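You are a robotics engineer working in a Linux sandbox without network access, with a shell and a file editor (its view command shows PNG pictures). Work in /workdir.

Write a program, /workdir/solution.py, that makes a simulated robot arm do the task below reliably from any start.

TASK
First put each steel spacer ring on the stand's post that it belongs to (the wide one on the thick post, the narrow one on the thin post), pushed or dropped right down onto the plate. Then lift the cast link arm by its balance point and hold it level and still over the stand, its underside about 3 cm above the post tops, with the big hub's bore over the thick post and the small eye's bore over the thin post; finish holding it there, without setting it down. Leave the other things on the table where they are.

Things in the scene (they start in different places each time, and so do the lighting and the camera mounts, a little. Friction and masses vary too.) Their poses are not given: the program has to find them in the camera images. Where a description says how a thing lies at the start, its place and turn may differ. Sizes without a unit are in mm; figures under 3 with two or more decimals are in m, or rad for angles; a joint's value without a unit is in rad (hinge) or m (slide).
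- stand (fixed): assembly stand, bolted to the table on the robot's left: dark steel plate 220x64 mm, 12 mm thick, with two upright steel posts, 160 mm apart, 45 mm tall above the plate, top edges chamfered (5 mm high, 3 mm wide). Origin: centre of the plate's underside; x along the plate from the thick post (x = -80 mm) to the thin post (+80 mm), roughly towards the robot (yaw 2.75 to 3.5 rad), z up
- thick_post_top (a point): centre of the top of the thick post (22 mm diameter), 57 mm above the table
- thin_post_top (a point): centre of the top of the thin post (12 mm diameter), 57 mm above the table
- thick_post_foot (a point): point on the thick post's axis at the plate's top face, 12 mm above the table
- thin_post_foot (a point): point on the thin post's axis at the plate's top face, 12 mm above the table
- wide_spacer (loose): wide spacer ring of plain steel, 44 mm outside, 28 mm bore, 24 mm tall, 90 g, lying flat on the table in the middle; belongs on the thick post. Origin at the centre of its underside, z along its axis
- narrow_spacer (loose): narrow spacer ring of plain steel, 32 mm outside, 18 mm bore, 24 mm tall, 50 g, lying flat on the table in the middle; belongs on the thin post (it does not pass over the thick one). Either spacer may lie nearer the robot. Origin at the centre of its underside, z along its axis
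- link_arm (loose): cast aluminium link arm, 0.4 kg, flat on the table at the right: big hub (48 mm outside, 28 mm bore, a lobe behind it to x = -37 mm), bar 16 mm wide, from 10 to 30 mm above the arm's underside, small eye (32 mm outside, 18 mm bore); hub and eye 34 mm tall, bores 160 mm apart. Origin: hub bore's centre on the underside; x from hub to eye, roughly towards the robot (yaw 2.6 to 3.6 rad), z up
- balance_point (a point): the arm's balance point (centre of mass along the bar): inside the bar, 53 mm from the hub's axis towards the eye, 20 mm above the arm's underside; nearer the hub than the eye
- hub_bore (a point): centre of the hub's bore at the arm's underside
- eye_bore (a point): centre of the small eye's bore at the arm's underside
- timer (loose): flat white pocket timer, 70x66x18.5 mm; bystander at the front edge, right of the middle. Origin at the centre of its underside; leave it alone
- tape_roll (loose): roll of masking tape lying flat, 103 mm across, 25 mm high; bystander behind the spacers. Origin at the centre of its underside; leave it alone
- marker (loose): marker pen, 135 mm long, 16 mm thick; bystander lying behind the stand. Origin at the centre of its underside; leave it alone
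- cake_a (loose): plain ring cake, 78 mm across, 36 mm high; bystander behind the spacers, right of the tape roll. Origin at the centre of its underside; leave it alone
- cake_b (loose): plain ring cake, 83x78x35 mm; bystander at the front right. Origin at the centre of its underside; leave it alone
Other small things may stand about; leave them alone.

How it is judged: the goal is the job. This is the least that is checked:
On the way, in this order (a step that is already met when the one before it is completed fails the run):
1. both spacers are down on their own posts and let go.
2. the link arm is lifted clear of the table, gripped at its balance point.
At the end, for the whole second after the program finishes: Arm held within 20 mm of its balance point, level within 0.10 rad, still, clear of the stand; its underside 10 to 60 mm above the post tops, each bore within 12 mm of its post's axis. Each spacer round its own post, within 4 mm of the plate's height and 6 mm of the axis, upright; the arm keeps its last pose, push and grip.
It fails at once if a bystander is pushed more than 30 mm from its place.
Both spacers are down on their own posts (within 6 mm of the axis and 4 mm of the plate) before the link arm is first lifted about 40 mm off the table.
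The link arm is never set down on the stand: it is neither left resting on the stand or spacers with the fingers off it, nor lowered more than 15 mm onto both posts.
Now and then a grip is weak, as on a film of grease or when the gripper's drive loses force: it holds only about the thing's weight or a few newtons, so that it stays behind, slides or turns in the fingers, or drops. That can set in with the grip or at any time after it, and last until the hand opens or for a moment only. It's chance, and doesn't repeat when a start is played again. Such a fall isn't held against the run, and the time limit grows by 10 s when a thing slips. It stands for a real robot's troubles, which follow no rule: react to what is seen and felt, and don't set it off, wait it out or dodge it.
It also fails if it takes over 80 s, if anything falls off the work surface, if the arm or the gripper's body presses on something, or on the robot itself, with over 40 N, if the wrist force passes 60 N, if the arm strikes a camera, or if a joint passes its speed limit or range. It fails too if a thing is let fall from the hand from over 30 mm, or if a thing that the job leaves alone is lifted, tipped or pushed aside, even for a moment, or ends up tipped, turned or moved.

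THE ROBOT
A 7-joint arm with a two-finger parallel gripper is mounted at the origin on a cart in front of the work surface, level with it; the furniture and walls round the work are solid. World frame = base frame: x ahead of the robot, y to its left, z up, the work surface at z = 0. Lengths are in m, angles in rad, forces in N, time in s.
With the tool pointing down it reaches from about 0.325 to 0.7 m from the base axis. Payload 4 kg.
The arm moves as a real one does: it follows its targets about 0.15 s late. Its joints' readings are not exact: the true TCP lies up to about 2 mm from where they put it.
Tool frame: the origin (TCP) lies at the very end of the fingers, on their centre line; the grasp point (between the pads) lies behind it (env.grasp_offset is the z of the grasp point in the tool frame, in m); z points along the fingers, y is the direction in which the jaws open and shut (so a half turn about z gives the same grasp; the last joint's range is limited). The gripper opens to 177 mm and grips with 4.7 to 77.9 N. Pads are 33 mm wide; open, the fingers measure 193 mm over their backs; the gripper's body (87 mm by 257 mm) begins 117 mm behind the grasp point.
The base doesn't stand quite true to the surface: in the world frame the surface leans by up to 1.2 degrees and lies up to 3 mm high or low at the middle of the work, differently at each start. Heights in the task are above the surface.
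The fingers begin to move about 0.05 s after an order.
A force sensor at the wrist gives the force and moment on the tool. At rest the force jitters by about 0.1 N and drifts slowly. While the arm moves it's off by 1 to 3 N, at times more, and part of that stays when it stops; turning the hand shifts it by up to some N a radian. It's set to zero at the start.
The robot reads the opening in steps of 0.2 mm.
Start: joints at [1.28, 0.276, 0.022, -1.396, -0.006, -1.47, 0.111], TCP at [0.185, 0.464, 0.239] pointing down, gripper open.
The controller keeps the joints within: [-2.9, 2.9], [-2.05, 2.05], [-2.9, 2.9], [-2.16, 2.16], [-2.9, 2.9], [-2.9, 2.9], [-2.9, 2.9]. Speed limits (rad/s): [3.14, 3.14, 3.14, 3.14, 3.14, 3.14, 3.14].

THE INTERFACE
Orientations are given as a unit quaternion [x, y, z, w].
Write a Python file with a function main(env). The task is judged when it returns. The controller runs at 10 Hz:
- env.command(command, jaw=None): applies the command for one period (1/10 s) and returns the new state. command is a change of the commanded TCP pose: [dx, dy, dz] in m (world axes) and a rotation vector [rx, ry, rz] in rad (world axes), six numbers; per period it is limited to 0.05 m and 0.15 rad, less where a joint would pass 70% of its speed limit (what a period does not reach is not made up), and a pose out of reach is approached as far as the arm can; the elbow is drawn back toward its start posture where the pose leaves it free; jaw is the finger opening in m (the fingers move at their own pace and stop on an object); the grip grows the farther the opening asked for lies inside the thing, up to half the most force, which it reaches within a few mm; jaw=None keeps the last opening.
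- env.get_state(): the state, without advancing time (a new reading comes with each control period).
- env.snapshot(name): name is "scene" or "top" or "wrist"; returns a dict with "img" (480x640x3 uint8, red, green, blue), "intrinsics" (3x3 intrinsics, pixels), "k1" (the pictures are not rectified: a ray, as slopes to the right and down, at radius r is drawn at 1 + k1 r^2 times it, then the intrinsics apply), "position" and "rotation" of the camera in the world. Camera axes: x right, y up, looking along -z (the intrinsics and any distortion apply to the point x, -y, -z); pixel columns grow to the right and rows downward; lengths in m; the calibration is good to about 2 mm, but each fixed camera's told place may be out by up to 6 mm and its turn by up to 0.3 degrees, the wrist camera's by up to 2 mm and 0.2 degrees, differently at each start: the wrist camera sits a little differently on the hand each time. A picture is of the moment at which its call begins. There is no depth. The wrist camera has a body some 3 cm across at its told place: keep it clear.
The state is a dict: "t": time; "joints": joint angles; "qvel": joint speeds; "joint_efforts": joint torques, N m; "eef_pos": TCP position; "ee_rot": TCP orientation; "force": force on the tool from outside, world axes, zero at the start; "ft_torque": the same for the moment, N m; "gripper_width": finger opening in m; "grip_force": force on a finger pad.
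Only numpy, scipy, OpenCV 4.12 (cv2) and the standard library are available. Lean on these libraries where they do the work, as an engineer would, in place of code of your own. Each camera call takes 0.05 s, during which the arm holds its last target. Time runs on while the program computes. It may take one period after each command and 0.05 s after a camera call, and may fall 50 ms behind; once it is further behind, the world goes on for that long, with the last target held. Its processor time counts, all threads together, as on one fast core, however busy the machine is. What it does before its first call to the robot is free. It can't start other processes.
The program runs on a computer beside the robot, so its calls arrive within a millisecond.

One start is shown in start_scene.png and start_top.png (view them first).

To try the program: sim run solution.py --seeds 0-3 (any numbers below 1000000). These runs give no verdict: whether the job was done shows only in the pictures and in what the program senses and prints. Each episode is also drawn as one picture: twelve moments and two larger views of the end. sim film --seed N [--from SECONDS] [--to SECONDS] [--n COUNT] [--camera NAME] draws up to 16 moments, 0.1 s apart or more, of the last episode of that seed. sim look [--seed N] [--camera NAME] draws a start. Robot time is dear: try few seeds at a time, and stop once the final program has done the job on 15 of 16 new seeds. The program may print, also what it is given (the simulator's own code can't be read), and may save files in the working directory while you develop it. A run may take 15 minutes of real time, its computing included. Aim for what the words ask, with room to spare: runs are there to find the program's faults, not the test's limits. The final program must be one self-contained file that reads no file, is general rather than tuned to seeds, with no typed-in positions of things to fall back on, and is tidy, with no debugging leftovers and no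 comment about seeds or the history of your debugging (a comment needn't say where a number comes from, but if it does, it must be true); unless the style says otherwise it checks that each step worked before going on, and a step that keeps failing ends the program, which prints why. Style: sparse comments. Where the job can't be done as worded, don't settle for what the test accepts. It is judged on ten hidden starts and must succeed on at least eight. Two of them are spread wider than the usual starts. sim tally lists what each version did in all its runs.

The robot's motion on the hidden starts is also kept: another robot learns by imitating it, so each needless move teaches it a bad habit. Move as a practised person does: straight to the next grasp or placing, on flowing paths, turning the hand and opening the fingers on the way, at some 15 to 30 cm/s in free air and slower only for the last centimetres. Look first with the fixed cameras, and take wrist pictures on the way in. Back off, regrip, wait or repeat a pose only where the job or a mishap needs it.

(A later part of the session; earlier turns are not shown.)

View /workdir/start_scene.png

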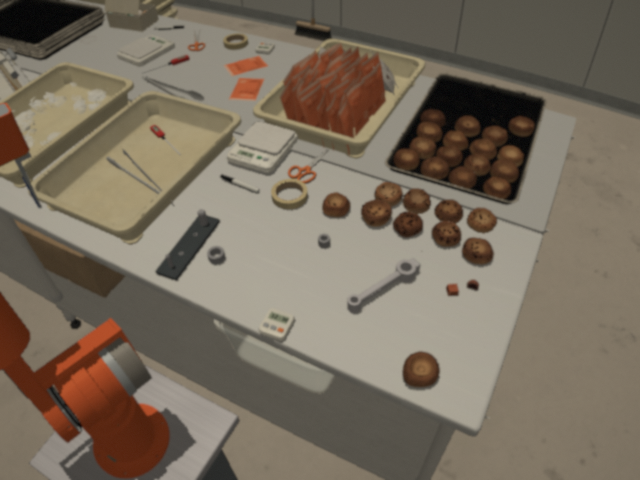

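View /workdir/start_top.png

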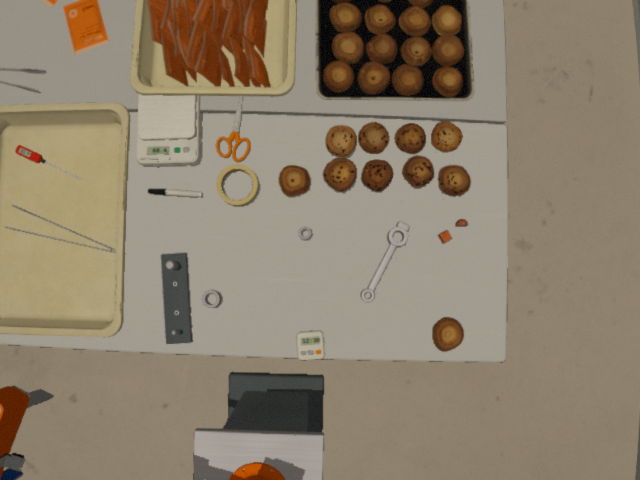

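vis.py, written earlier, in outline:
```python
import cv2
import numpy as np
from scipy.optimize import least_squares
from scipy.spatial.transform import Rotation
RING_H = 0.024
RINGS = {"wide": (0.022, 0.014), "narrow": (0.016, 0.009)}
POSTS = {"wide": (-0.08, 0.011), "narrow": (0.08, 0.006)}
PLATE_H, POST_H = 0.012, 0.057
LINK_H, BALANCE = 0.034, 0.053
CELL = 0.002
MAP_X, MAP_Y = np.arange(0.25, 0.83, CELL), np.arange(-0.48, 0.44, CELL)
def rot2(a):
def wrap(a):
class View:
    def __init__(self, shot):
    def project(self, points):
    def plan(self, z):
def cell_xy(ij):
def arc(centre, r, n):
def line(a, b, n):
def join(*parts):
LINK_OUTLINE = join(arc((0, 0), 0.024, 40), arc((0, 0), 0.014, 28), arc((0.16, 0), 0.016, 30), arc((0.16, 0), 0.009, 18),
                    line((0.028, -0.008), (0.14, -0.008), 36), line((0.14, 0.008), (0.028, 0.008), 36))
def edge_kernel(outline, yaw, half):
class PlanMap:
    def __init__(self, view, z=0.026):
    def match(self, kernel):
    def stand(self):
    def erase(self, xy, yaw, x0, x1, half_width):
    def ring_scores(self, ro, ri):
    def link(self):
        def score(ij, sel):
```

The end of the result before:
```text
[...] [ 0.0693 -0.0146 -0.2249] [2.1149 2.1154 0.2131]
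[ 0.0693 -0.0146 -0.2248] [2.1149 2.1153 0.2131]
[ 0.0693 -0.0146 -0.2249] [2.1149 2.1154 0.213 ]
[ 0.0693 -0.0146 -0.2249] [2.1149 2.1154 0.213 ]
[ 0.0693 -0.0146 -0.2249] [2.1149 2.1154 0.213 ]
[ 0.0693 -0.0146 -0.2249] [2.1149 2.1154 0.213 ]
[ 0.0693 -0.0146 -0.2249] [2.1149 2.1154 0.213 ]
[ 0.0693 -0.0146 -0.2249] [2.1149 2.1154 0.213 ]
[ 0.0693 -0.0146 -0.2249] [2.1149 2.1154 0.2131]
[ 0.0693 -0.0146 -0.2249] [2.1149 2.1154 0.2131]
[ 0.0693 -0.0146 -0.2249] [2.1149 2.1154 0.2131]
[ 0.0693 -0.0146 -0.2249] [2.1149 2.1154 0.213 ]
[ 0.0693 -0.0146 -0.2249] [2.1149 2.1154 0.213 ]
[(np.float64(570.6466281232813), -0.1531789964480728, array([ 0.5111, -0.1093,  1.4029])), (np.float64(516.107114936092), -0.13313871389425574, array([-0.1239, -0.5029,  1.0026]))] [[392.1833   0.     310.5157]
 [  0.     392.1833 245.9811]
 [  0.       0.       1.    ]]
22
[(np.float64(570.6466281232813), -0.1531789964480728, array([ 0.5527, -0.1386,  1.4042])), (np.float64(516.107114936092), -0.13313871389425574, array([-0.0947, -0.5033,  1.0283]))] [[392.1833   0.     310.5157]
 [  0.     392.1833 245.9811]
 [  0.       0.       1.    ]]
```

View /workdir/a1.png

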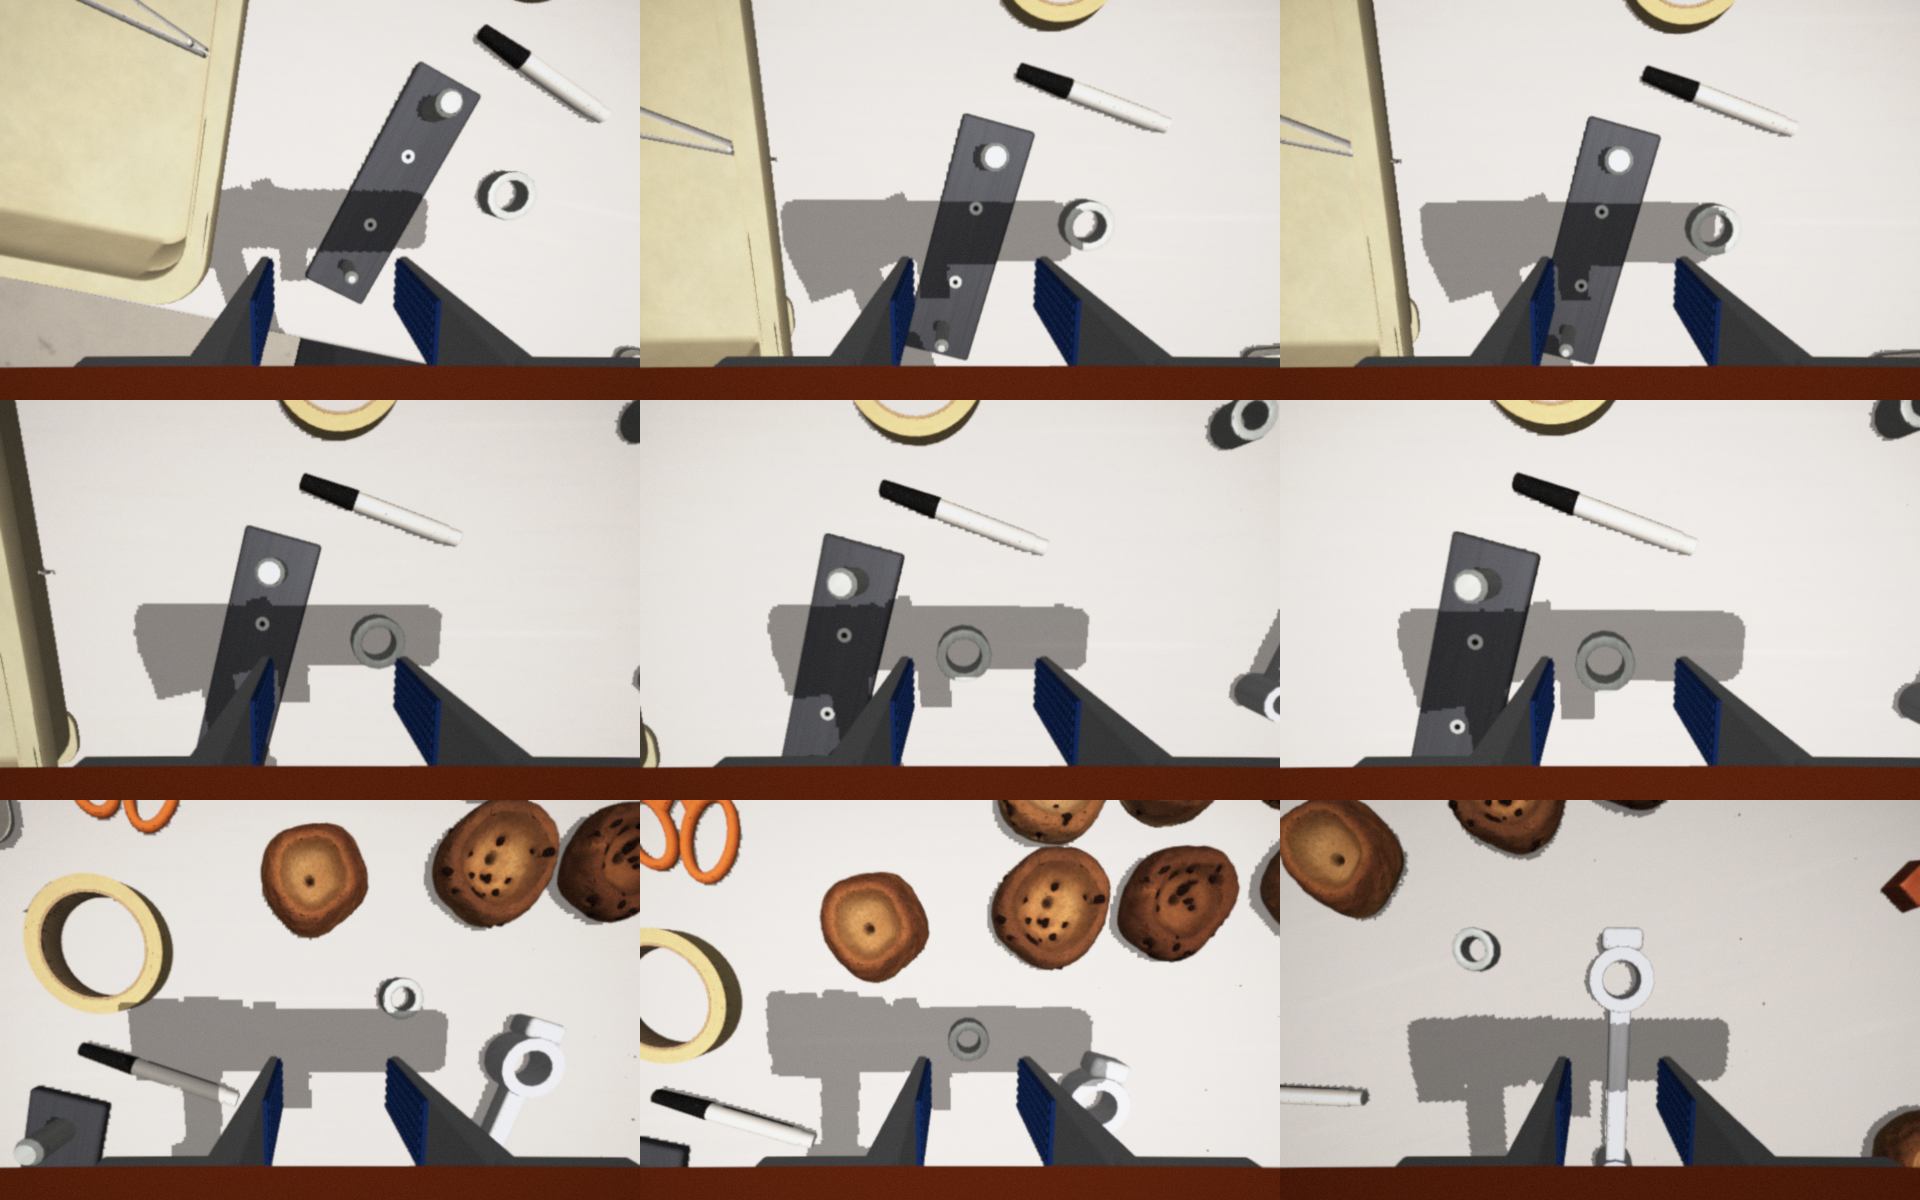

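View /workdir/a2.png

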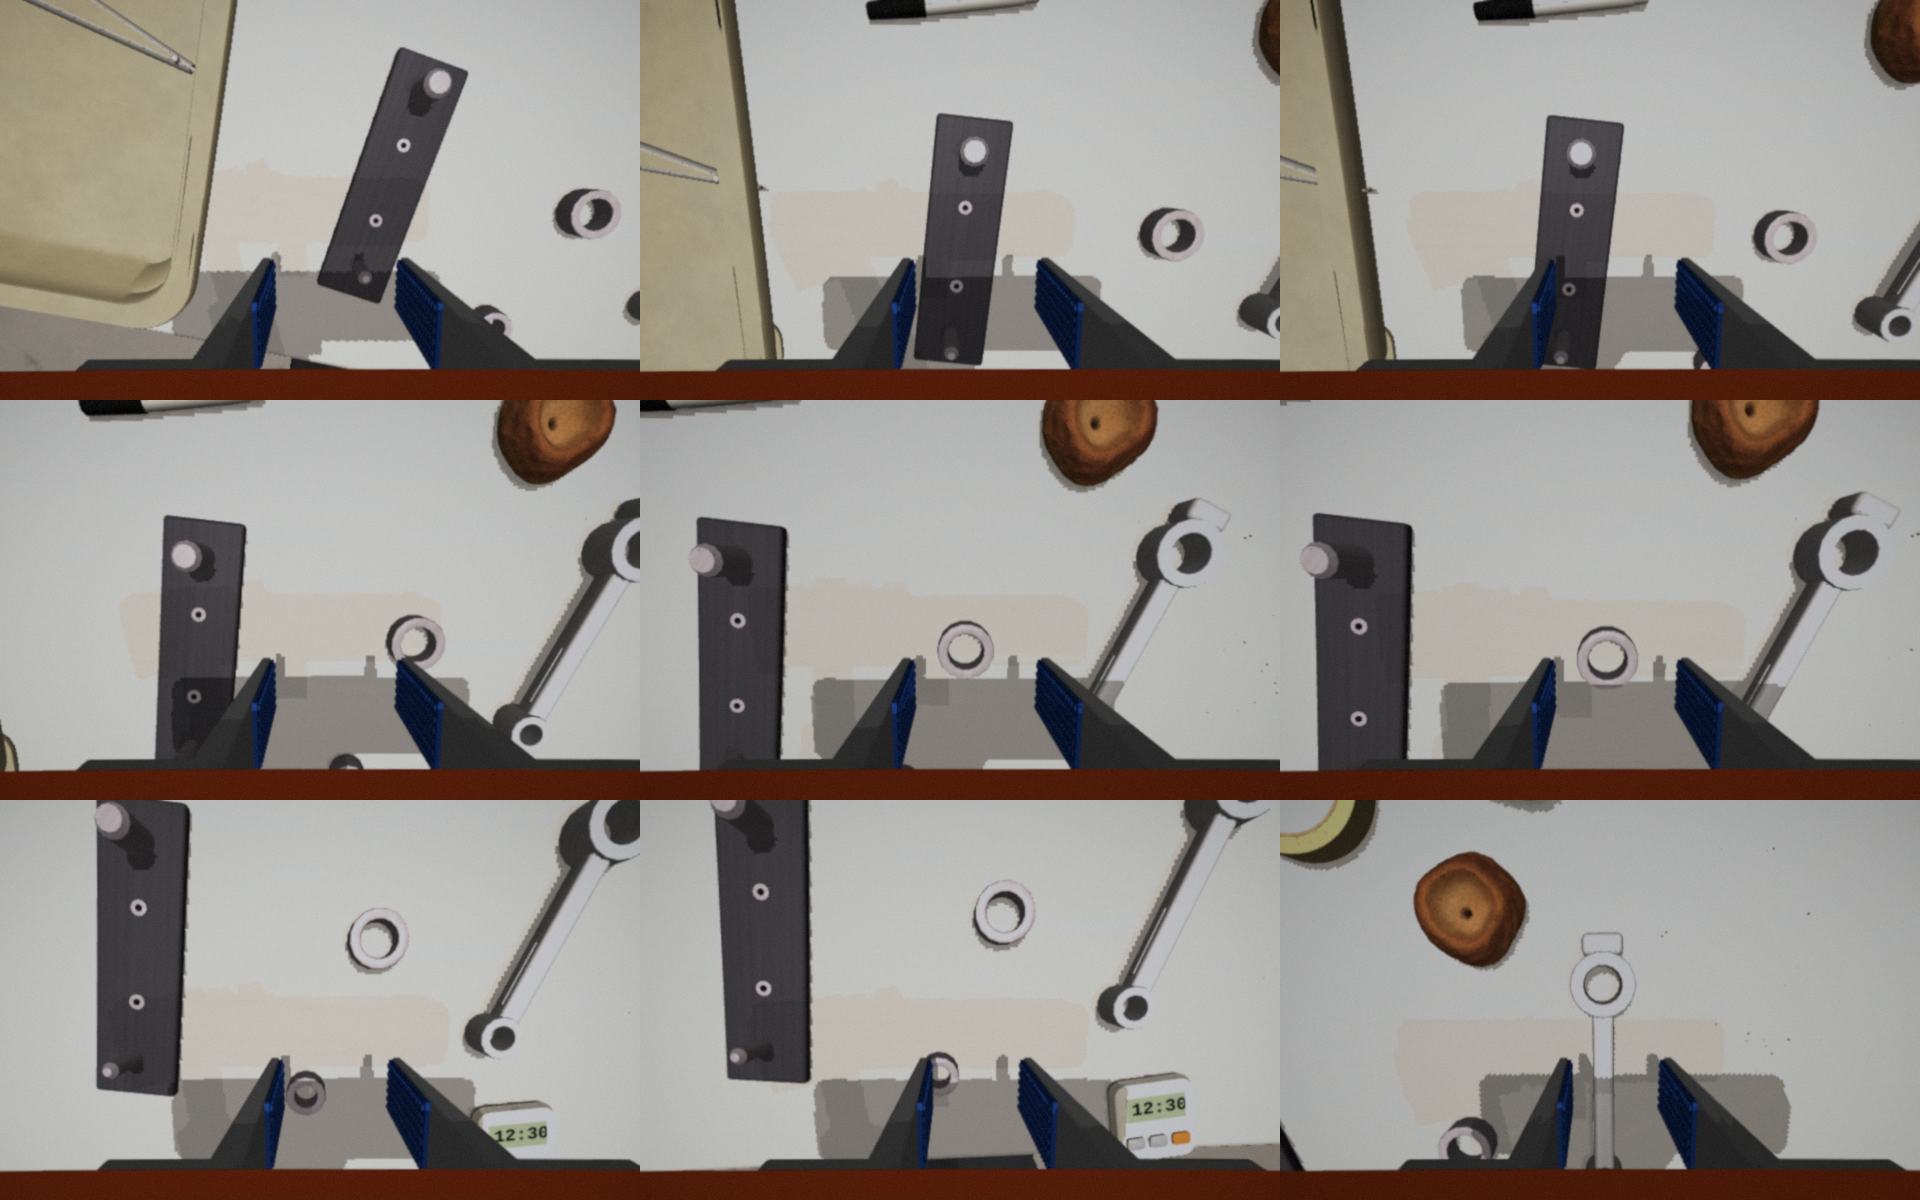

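```bash
cd /workdir; cat > fit.py <<'E'
from vis import *

class Pose:
    def __init__(self, pos, rot):
        self.pos, self.rot = np.array(pos, float), rot

    @classmethod
    def flat(cls, xy, z, yaw=0.0):
        return cls([*xy, z], Rotation.from_euler("z", yaw))

    def __call__(self, local):
        return self.rot.apply(local) + self.pos

    def __mul__(self, other):
        return Pose(self(other.pos), self.rot * other.rot)

    def inv(self):
        return Pose(-self.rot.inv().apply(self.pos), self.rot.inv())

    def nudged(self, d):
        return Pose(self.pos + d[:3], Rotation.from_rotvec(d[3:]) * self.rot)

    @property
    def yaw(self):
        x = self.rot.apply([1, 0, 0])
        return np.arctan2(x[1], x[0])

    @property
    def tilt(self):
        return np.arccos(min(1, abs(self.rot.apply([0, 0, 1])[2])))


def lift(outline, z, keep=slice(None)):
    pts, normal = (a[keep] for a in outline)
    return np.c_[pts, np.full(len(pts), z)], np.c_[-normal[:, 1], normal[:, 0], np.zeros(len(pts))]


def facing(outline, eye):
    return ((eye[:2] - outline[0]) * outline[1]).sum(1) > 0


def tube_edges(x, ro, ri, h, eye):
    if eye[2] < h / 2:
        top, foot = 0, h
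    else:
        top, foot = h, 0
    outer, inner = arc((x, 0), ro, 48), arc((x, 0), ri, 36)
    at_top = inner[0] + (eye[:2] - inner[0]) * h / abs(eye[2] - foot)
    return join(lift(outer, top), lift(inner, top), lift(outer, foot, facing(outer, eye)),
                lift(inner, foot, np.hypot(*(at_top - (x, 0)).T) < ri))


def ring_edges(name):
    return lambda eye: tube_edges(0, *RINGS[name], RING_H, eye)


def stand_edges(eye):
    sides = join(line((-0.104, -0.032), (0.104, -0.032), 36), line((0.104, 0.032), (-0.104, 0.032), 36),
                 line((0.11, -0.026), (0.11, 0.026), 16), line((-0.11, 0.026), (-0.11, -0.026), 16))
    near = facing(sides, eye)
    return join(lift(sides, 0, near), lift(sides, PLATE_H, ~near),
                *(lift(arc((x, 0), r - 0.003, 24), POST_H) for x, r in POSTS.values()))


def link_edges(eye):
    bar = join(line((0.03, -0.008), (0.138, -0.008), 24), line((0.138, 0.008), (0.03, 0.008), 24))
    return join(tube_edges(0, 0.024, 0.014, LINK_H, eye), tube_edges(0.16, 0.016, 0.009, LINK_H, eye), lift(bar, 0.03))


class WristView(View):
    def __init__(self, shot, hand, opening):
        super().__init__(shot)
        self.hand = hand
        grey = np.log(cv2.cvtColor(self.img, cv2.COLOR_RGB2GRAY).astype(np.float32) + 25)
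        grey = cv2.GaussianBlur(grey, (0, 0), 0.7)
        self.grad = cv2.merge([cv2.Sobel(grey, -1, *d, scale=1 / 8) for d in ((1, 0), (0, 1))])
        self.free = np.zeros(grey.shape, np.uint8)
        self.free[3:350, 3:-3] = 1
        for side in (-1, 1):
            finger = [(x, side * (opening / 2 + y), z) for x in (-0.019, 0.019)
                      for y, z in ((-0.002, 0.002), (0.009, 0.002), (-0.002, -0.125), (0.028, -0.125))]
            cv2.fillConvexPoly(self.free, cv2.convexHull(self.project(hand(finger)).astype(np.int32)), 0)

    def sample(self, image, uv):
        return cv2.remap(image, uv.astype(np.float32), None, cv2.INTER_LINEAR)

    def outline(self, edges, pose):
        pts, along = edges(pose.inv()(self.pos))
        uv = self.project(pose(pts))
        d = self.project(pose(pts + 1e-4 * along)) - uv
        normal = np.c_[d[:, 1], -d[:, 0]] / np.maximum(np.hypot(*d.T), 1e-9)[:, None]
        return pts, uv, normal

    def support(self, uv, normal):
        """How well the picture's edges run along the outline, 0 to 1, for each row of points."""
        g, free = self.sample(self.grad, uv), self.sample(self.free, uv)
        across, power = (g * normal).sum(-1) ** 2, (g * g).sum(-1)
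        return (free * (2 * across - power) / (power + 0.02 ** 2)).sum(-1) / np.maximum(free.sum(-1), 0.6 * free.shape[-1])

    def search(self, edges, pose, reach):
        _, uv, normal = self.outline(edges, pose)
        r = int(reach * self.K[0, 0] / np.linalg.norm(pose.pos - self.pos))
        shifts = np.mgrid[-r:r + 1:2, -r:r + 1:2].reshape(2, -1).T
        shift = shifts[self.support(uv[::2] + shifts[:, None], normal[::2]).argmax()]
        here = self.project(pose.pos)
        slope = (self.project(pose.pos + 1e-3 * np.eye(3)[:2]) - here).T / 1e-3
        return pose.nudged([*np.linalg.solve(slope, shift), 0, 0, 0, 0])

    def snap(self, edges, pose, reach):
        pts, uv, normal = self.outline(edges, pose)
        steps = np.arange(-reach, reach + 0.1, 0.5)
        probe = uv[:, None] + steps[:, None] * normal[:, None]
        g = self.sample(self.grad, probe)
        across = np.abs((g * normal[:, None]).sum(-1))
        peak = np.zeros_like(across, bool)
        peak[:, 1:-1] = (across[:, 1:-1] >= across[:, :-2]) & (across[:, 1:-1] > across[:, 2:])
        peak &= (across > 0.012) & (across > 0.85 * np.linalg.norm(g, axis=-1))
        k = (peak * np.sqrt(across) * np.exp(-0.5 * (steps / reach * 1.3) ** 2)).argmax(1)
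        ok = np.flatnonzero(peak.any(1) & self.sample(self.free, probe).all(1))
        a, b, c = (across[ok, k[ok] + i] for i in (-1, 0, 1))
        offset = steps[k[ok]] + 0.25 * (a - c) / (a - 2 * b + c)
        return pts[ok], uv[ok] + offset[:, None] * normal[ok], normal[ok]

    def fit(self, edges, prior, sigma, reach):
        """Pose of a part near `prior`, and the share of its outline that the picture bears out."""
        start, d = self.search(edges, prior, reach), np.zeros(6)
        sigma = np.asarray(sigma)
        for pixels in (5, 3, 2):
            pts, uv, normal = self.snap(edges, start.nudged(d * sigma), pixels)
            if len(pts) < 25:
                return prior, 0.0
            def miss(d):
                r = ((self.project(start.nudged(d * sigma)(pts)) - uv) * normal).sum(1)
                return np.r_[np.sign(r) * np.sqrt(np.log1p((r / (0.2 * pixels)) ** 2)) * 0.5, d]
            d = least_squares(miss, d, method="lm", xtol=1e-2, ftol=1e-3, max_nfev=40).x
        pose = start.nudged(d * sigma)
        _, uv, normal = self.outline(edges, pose)
        return pose, float(self.support(uv[None], normal)[0])
E
cat > t2.py <<'E'
from fit import *
import pickle,time
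np.set_printoptions(precision=1,suppress=True,linewidth=200)
def draw(im,v,e,p,c=(255,0,0)):
    _,uv,_=v.outline(e,p)
    for u in uv: cv2.circle(im,tuple(np.rint((u+.5)*3-.5).astype(int).tolist()),1,c,-1)
for k in (1,2):
    d=pickle.load(open(f'd/p{k}.pk','rb'))
    parts={'stand':(stand_edges,Pose.flat(d['st'][1],0,d['st'][2])),'wide':(ring_edges('wide'),Pose.flat(d['P'][0],0)),'narrow':(ring_edges('narrow'),Pose.flat(d['P'][1],0)),'link':(link_edges,Pose.flat(d['l'][1],0,d['l'][2]))}
    V=[WristView(w,Pose(s['eef_pos'],Rotation.from_quat(s['ee_rot'])),s['gripper_width']) for w,s in d['shots']]
    ims=[cv2.resize(v.img*(0.6+0.4*v.free[...,None]),None,fx=3,fy=3,interpolation=cv2.INTER_CUBIC).astype(np.uint8) for v in V]
    for n,(e,p) in parts.items():
        print(n,p.pos*1e3,p.yaw)
        for i,v in enumerate(V):
            t=time.time();q,sc=v.fit(e,p,[.01,.01,.008,.012,.012,.03],.016);t=time.time()-t
            if sc>.15: print('  ',i,q.pos*1e3,np.degrees(q.rot.as_euler('xyz')),'%.2f %.3f'%(sc,t));draw(ims[i],v,e,q)
    cv2.imwrite(f'a{k}.png',np.vstack([ims[5][150:1100,600:],ims[20 if k==1 else 17][200:1100,600:]])[...,::-1])
E
python3 t2.py
```

View /workdir/a1.png

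```text
stand [504.6 182.5   0. ] 2.8842689077396035
   1 [507.2 175.9 -17.7] [ -0.7  -0.1 164.9] 0.96 0.017
   2 [503.9 183.6  -2.8] [  0.5   0.2 165. ] 0.84 0.023
   3 [505.3 184.3  -3.9] [ -0.5   0.  165.2] 0.92 0.024
   4 [505.1 185.4  -0.2] [ -0.4   0.2 165. ] 0.95 0.018
   5 [505.2 185.2  -0.4] [ -0.3   0.3 165. ] 0.97 0.016
   6 [505.4 184.7  -3.2] [ -0.    0.5 165.1] 0.97 0.016
   7 [505.5 184.6  -4.1] [  0.5   0.8 165.2] 0.95 0.017
   8 [505.8 185.7  -7.5] [  0.6   1.1 165.2] 0.92 0.018
   9 [505.9 185.9  -8. ] [  0.6   1.1 165.1] 0.94 0.018
   10 [505.9 186.   -8. ] [  0.6   1.2 165.1] 0.92 0.018
   11 [506.  186.   -7.9] [  0.7   1.2 165. ] 0.89 0.018
   12 [505.8 185.9  -8.1] [  0.6   1.1 165.1] 0.95 0.018
   13 [504.6 187.6 -10.3] [  0.7   0.9 165.2] 0.88 0.022
   14 [501.2 189.2  -6.7] [  0.7   0.2 165.4] 0.40 0.031
wide [524.  74.   0.] 0.0
   2 [525.8  72.5  -9.1] [-0.9 -0.6  0. ] 0.70 0.015
   3 [524.4  75.4  -5.8] [-0.9 -0.3  0. ] 0.64 0.021
   4 [523.8  76.3  -4.9] [-0.7 -0.1 -0. ] 0.70 0.012
   5 [523.7  76.2  -5. ] [-0.8  0.2 -0. ] 0.71 0.015
   6 [523.1  75.8  -6.8] [-0.7  0.2 -0. ] 0.70 0.017
   7 [523.5  77.3  -3.5] [-0.2  0.2 -0. ] 0.81 0.016
   8 [523.7  78.2  -2.1] [-0.1 -0.1 -0. ] 0.78 0.017
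   9 [523.6  78.3  -2.2] [-0.2 -0.1 -0. ] 0.74 0.017
   10 [523.6  78.2  -1.8] [-0.2  0.  -0. ] 0.78 0.018
   11 [523.6  78.1  -1.7] [-0.1  0.2 -0. ] 0.79 0.018
   12 [523.6  78.3  -2. ] [-0.1 -0.1 -0. ] 0.77 0.019
   13 [522.2  78.9  -5.6] [-0.   0.3 -0. ] 0.62 0.016
narrow [ 692. -112.    0.] 0.0
   8 [ 698.9 -126.3   -5.9] [-1.  -0.7  0. ] 0.92 0.014
   9 [ 698.9 -125.9   -5.4] [-0.9 -0.8  0. ] 0.91 0.015
   10 [ 700.7 -130.2  -10.8] [-0.4 -0.5  0. ] 0.51 0.016
   12 [ 698.8 -126.    -5.4] [-1.1 -0.8  0. ] 0.91 0.015
   13 [ 697.8 -124.8   -5.6] [-1.1 -0.6  0. ] 0.80 0.016
   14 [ 695.  -119.8   -0.5] [-0.1 -0.2 -0. ] 0.70 0.015
   15 [ 693.9 -118.6   -0.2] [-0.2  0.1 -0. ] 0.82 0.014
   16 [ 693.9 -118.6   -0.2] [-0.3  0.  -0. ] 0.81 0.014
   17 [ 694.2 -118.5    0.3] [-0.1 -0.2 -0. ] 0.81 0.013
   18 [ 694.2 -118.3   -3.9] [-0.  -0.1  0. ] 0.74 0.015
   19 [ 696.5 -117.    -0.7] [ 0.4 -0.5 -0. ] 0.78 0.018
   20 [ 697.2 -116.4   -2.5] [ 0.7 -0.7 -0. ] 0.78 0.015
   21 [ 697.2 -116.5   -2. ] [ 1.  -0.7 -0. ] 0.77 0.019
link [ 638. -208.    0.] 2.853613327010729
   8 [ 641.8 -218.5   -3.2] [  0.2   0.  163.8] 0.23 0.024
   9 [ 640.7 -221.9   -6.8] [  0.5   0.3 164. ] 0.29 0.025
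   12 [ 640.5 -222.1   -7.3] [  0.5   0.2 164. ] 0.30 0.022
   13 [ 639.4 -221.8   -5.9] [  0.3   0.5 163.5] 0.63 0.025
   14 [ 641.2 -222.1   -2. ] [  1.3   0.6 162.2] 0.50 0.022
   18 [ 641.5 -219.4   -0.8] [  0.6  -0.2 163.5] 0.45 0.023
   19 [ 643.4 -218.5    0.8] [ -0.    0.4 162.6] 0.64 0.027
   20 [ 642.9 -219.    -4.5] [  0.5  -0.2 162.7] 0.62 0.031
   21 [ 643.  -218.9   -3.3] [  0.4  -0.  162.7] 0.60 0.034
stand [525.6 174.2   0. ] 3.030935430754072
   1 [530.8 173.4  -4.9] [ -0.6  -0.8 173.7] 0.69 0.011
   2 [526.8 179.1   3.8] [ -0.2  -0.6 173.6] 0.82 0.012
   3 [526.8 180.6   4. ] [ -0.6   0.2 173.8] 0.94 0.015
   4 [527.2 181.4   6.8] [ -0.5  -1.2 173.5] 0.98 0.014
   5 [527.6 180.9   3.1] [ -0.3  -0.8 173.6] 0.97 0.011
   6 [527.6 181.    3.2] [ -0.1  -0.8 173.6] 0.99 0.011
   7 [528.2 183.   -1.4] [  0.5  -0.3 173.5] 0.99 0.011
   8 [528.8 187.4  -5.5] [  0.5  -0.  173.3] 0.89 0.011
   9 [528.8 187.8  -5.7] [  0.5  -0.  173.2] 0.87 0.011
   10 [528.9 187.7  -4.4] [  0.6   0.  173.2] 0.86 0.012
   11 [528.9 187.6  -3.3] [  0.7   0.  173.2] 0.85 0.013
   12 [528.8 187.8  -5.6] [  0.6  -0.  173.2] 0.86 0.011
   13 [529.4 187.3  -5.3] [  0.5  -0.3 173.4] 0.83 0.011
   14 [524.7 186.   -3.8] [  0.8  -0.2 173.4] 0.75 0.015
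   15 [526.  185.2  -3.2] [  0.9  -0.4 173.5] 0.98 0.011
   16 [526.  185.3  -3.2] [  0.8  -0.5 173.5] 0.98 0.011
   17 [525.4 186.4  -3.9] [  1.   -0.4 173.5] 0.87 0.013
   18 [531.  190.8  -7. ] [  0.2  -0.1 173.2] 0.65 0.010
wide [532.  -4.   0.] 0.0
   3 [538.9  -8.9  -4.7] [-1.   0.4  0. ] 0.79 0.009
   4 [537.   -6.8  -3.4] [-1.1  0.8 -0. ] 0.78 0.010
   5 [537.   -6.3  -2.6] [-1.   0.7 -0. ] 0.80 0.010
   6 [537.1  -5.2  -1.6] [-0.9  0.7 -0. ] 0.79 0.009
   7 [537.4  -2.9  -0.2] [-0.4  0.7 -0. ] 0.86 0.010
   8 [537.5  -1.2   2.4] [-0.1  0.5  0. ] 0.80 0.010
   9 [537.5  -1.2   1.6] [0.1 0.5 0. ] 0.79 0.011
   10 [537.5  -1.1   2.6] [-0.1  0.8 -0. ] 0.81 0.010
   11 [537.4  -1.3   2.7] [-0.2  1.  -0. ] 0.81 0.011
   12 [537.6  -1.    3.3] [-0.1  0.5  0. ] 0.81 0.009
   13 [538.2  -1.2   3.3] [ 0.2 -0.1  0. ] 0.77 0.013
   14 [539.5  -1.8   1.8] [0.1 0.4 0. ] 0.78 0.015
   15 [540.2  -2.3   0.6] [-0.3  0.1  0. ] 0.76 0.012
   16 [540.2  -2.2   1. ] [-0.3  0.   0. ] 0.75 0.012
   17 [539.7  -1.4   3.1] [-0.   0.5  0. ] 0.76 0.014
   18 [537.7  -0.6   1.7] [ 0.1 -0.2 -0. ] 0.76 0.012
   19 [536.9   2.9  -1.7] [0.9 0.8 0. ] 0.83 0.011
   20 [535.9   5.4  -4. ] [0.2 0.5 0. ] 0.40 0.016
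   21 [535.9   4.9  -3.3] [0.2 0.4 0. ] 0.39 0.021
narrow [416.  48.   0.] 0.0
   2 [417.8  41.   -8.8] [-0.3  0.3  0. ] 0.87 0.009
   14 [415.   53.9  -0.9] [0.1 1.3 0. ] 0.83 0.010
   15 [416.9  53.6   3. ] [0.  0.9 0. ] 0.78 0.009
   16 [416.8  53.6   2.6] [-0.   0.9 -0. ] 0.80 0.010
   17 [415.1  54.1  -3.2] [0.2 0.7 0. ] 0.70 0.010
link [ 604. -164.    0.] 2.6965336943312392
   4 [ 606.2 -170.4   -5.5] [  0.5  -0.2 154.9] 0.30 0.012
   5 [ 605.6 -171.2   -5.9] [  0.5  -0.  154.9] 0.24 0.012
   6 [ 607.6 -165.2   -6.1] [  0.7  -0.5 156.6] 0.51 0.014
   7 [ 611.6 -160.7    4.3] [  0.6  -0.2 155.1] 0.57 0.016
   8 [ 611.6 -164.4   -2. ] [  1.   -0.1 154. ] 0.57 0.015
   9 [ 611.5 -164.2   -1.9] [  1.2  -0.2 154. ] 0.57 0.015
   10 [ 611.5 -164.5   -1.5] [  1.2  -0.3 154.9] 0.63 0.016
   11 [ 611.6 -164.7   -1.1] [  1.2  -0.2 154.9] 0.64 0.015
   12 [ 611.4 -164.2   -1.9] [  1.1  -0.2 155.1] 0.60 0.013
   13 [ 612.1 -164.7   -2.5] [  1.1  -0.1 155.3] 0.66 0.017
   14 [ 611.9 -159.6    5.4] [  0.1   0.5 155.7] 0.71 0.015
   15 [ 611.5 -161.5    0.5] [  0.6  -0.1 155.7] 0.65 0.014
   16 [ 611.5 -161.6    0.3] [  0.6  -0.1 155.7] 0.65 0.013
   17 [ 611.2 -161.1    1. ] [  0.7  -0.1 155.7] 0.63 0.014
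   18 [ 613.5 -163.9   -3.8] [  0.6   0.2 154.1] 0.50 0.015
   19 [ 611.7 -159.6    3.2] [  0.7   0.6 154.6] 0.62 0.018
   20 [ 611.4 -159.1   -0.3] [  0.   -0.2 154.6] 0.67 0.015
   21 [ 611.4 -161.3   -3.6] [  0.1   0.3 155.2] 0.71 0.016
```

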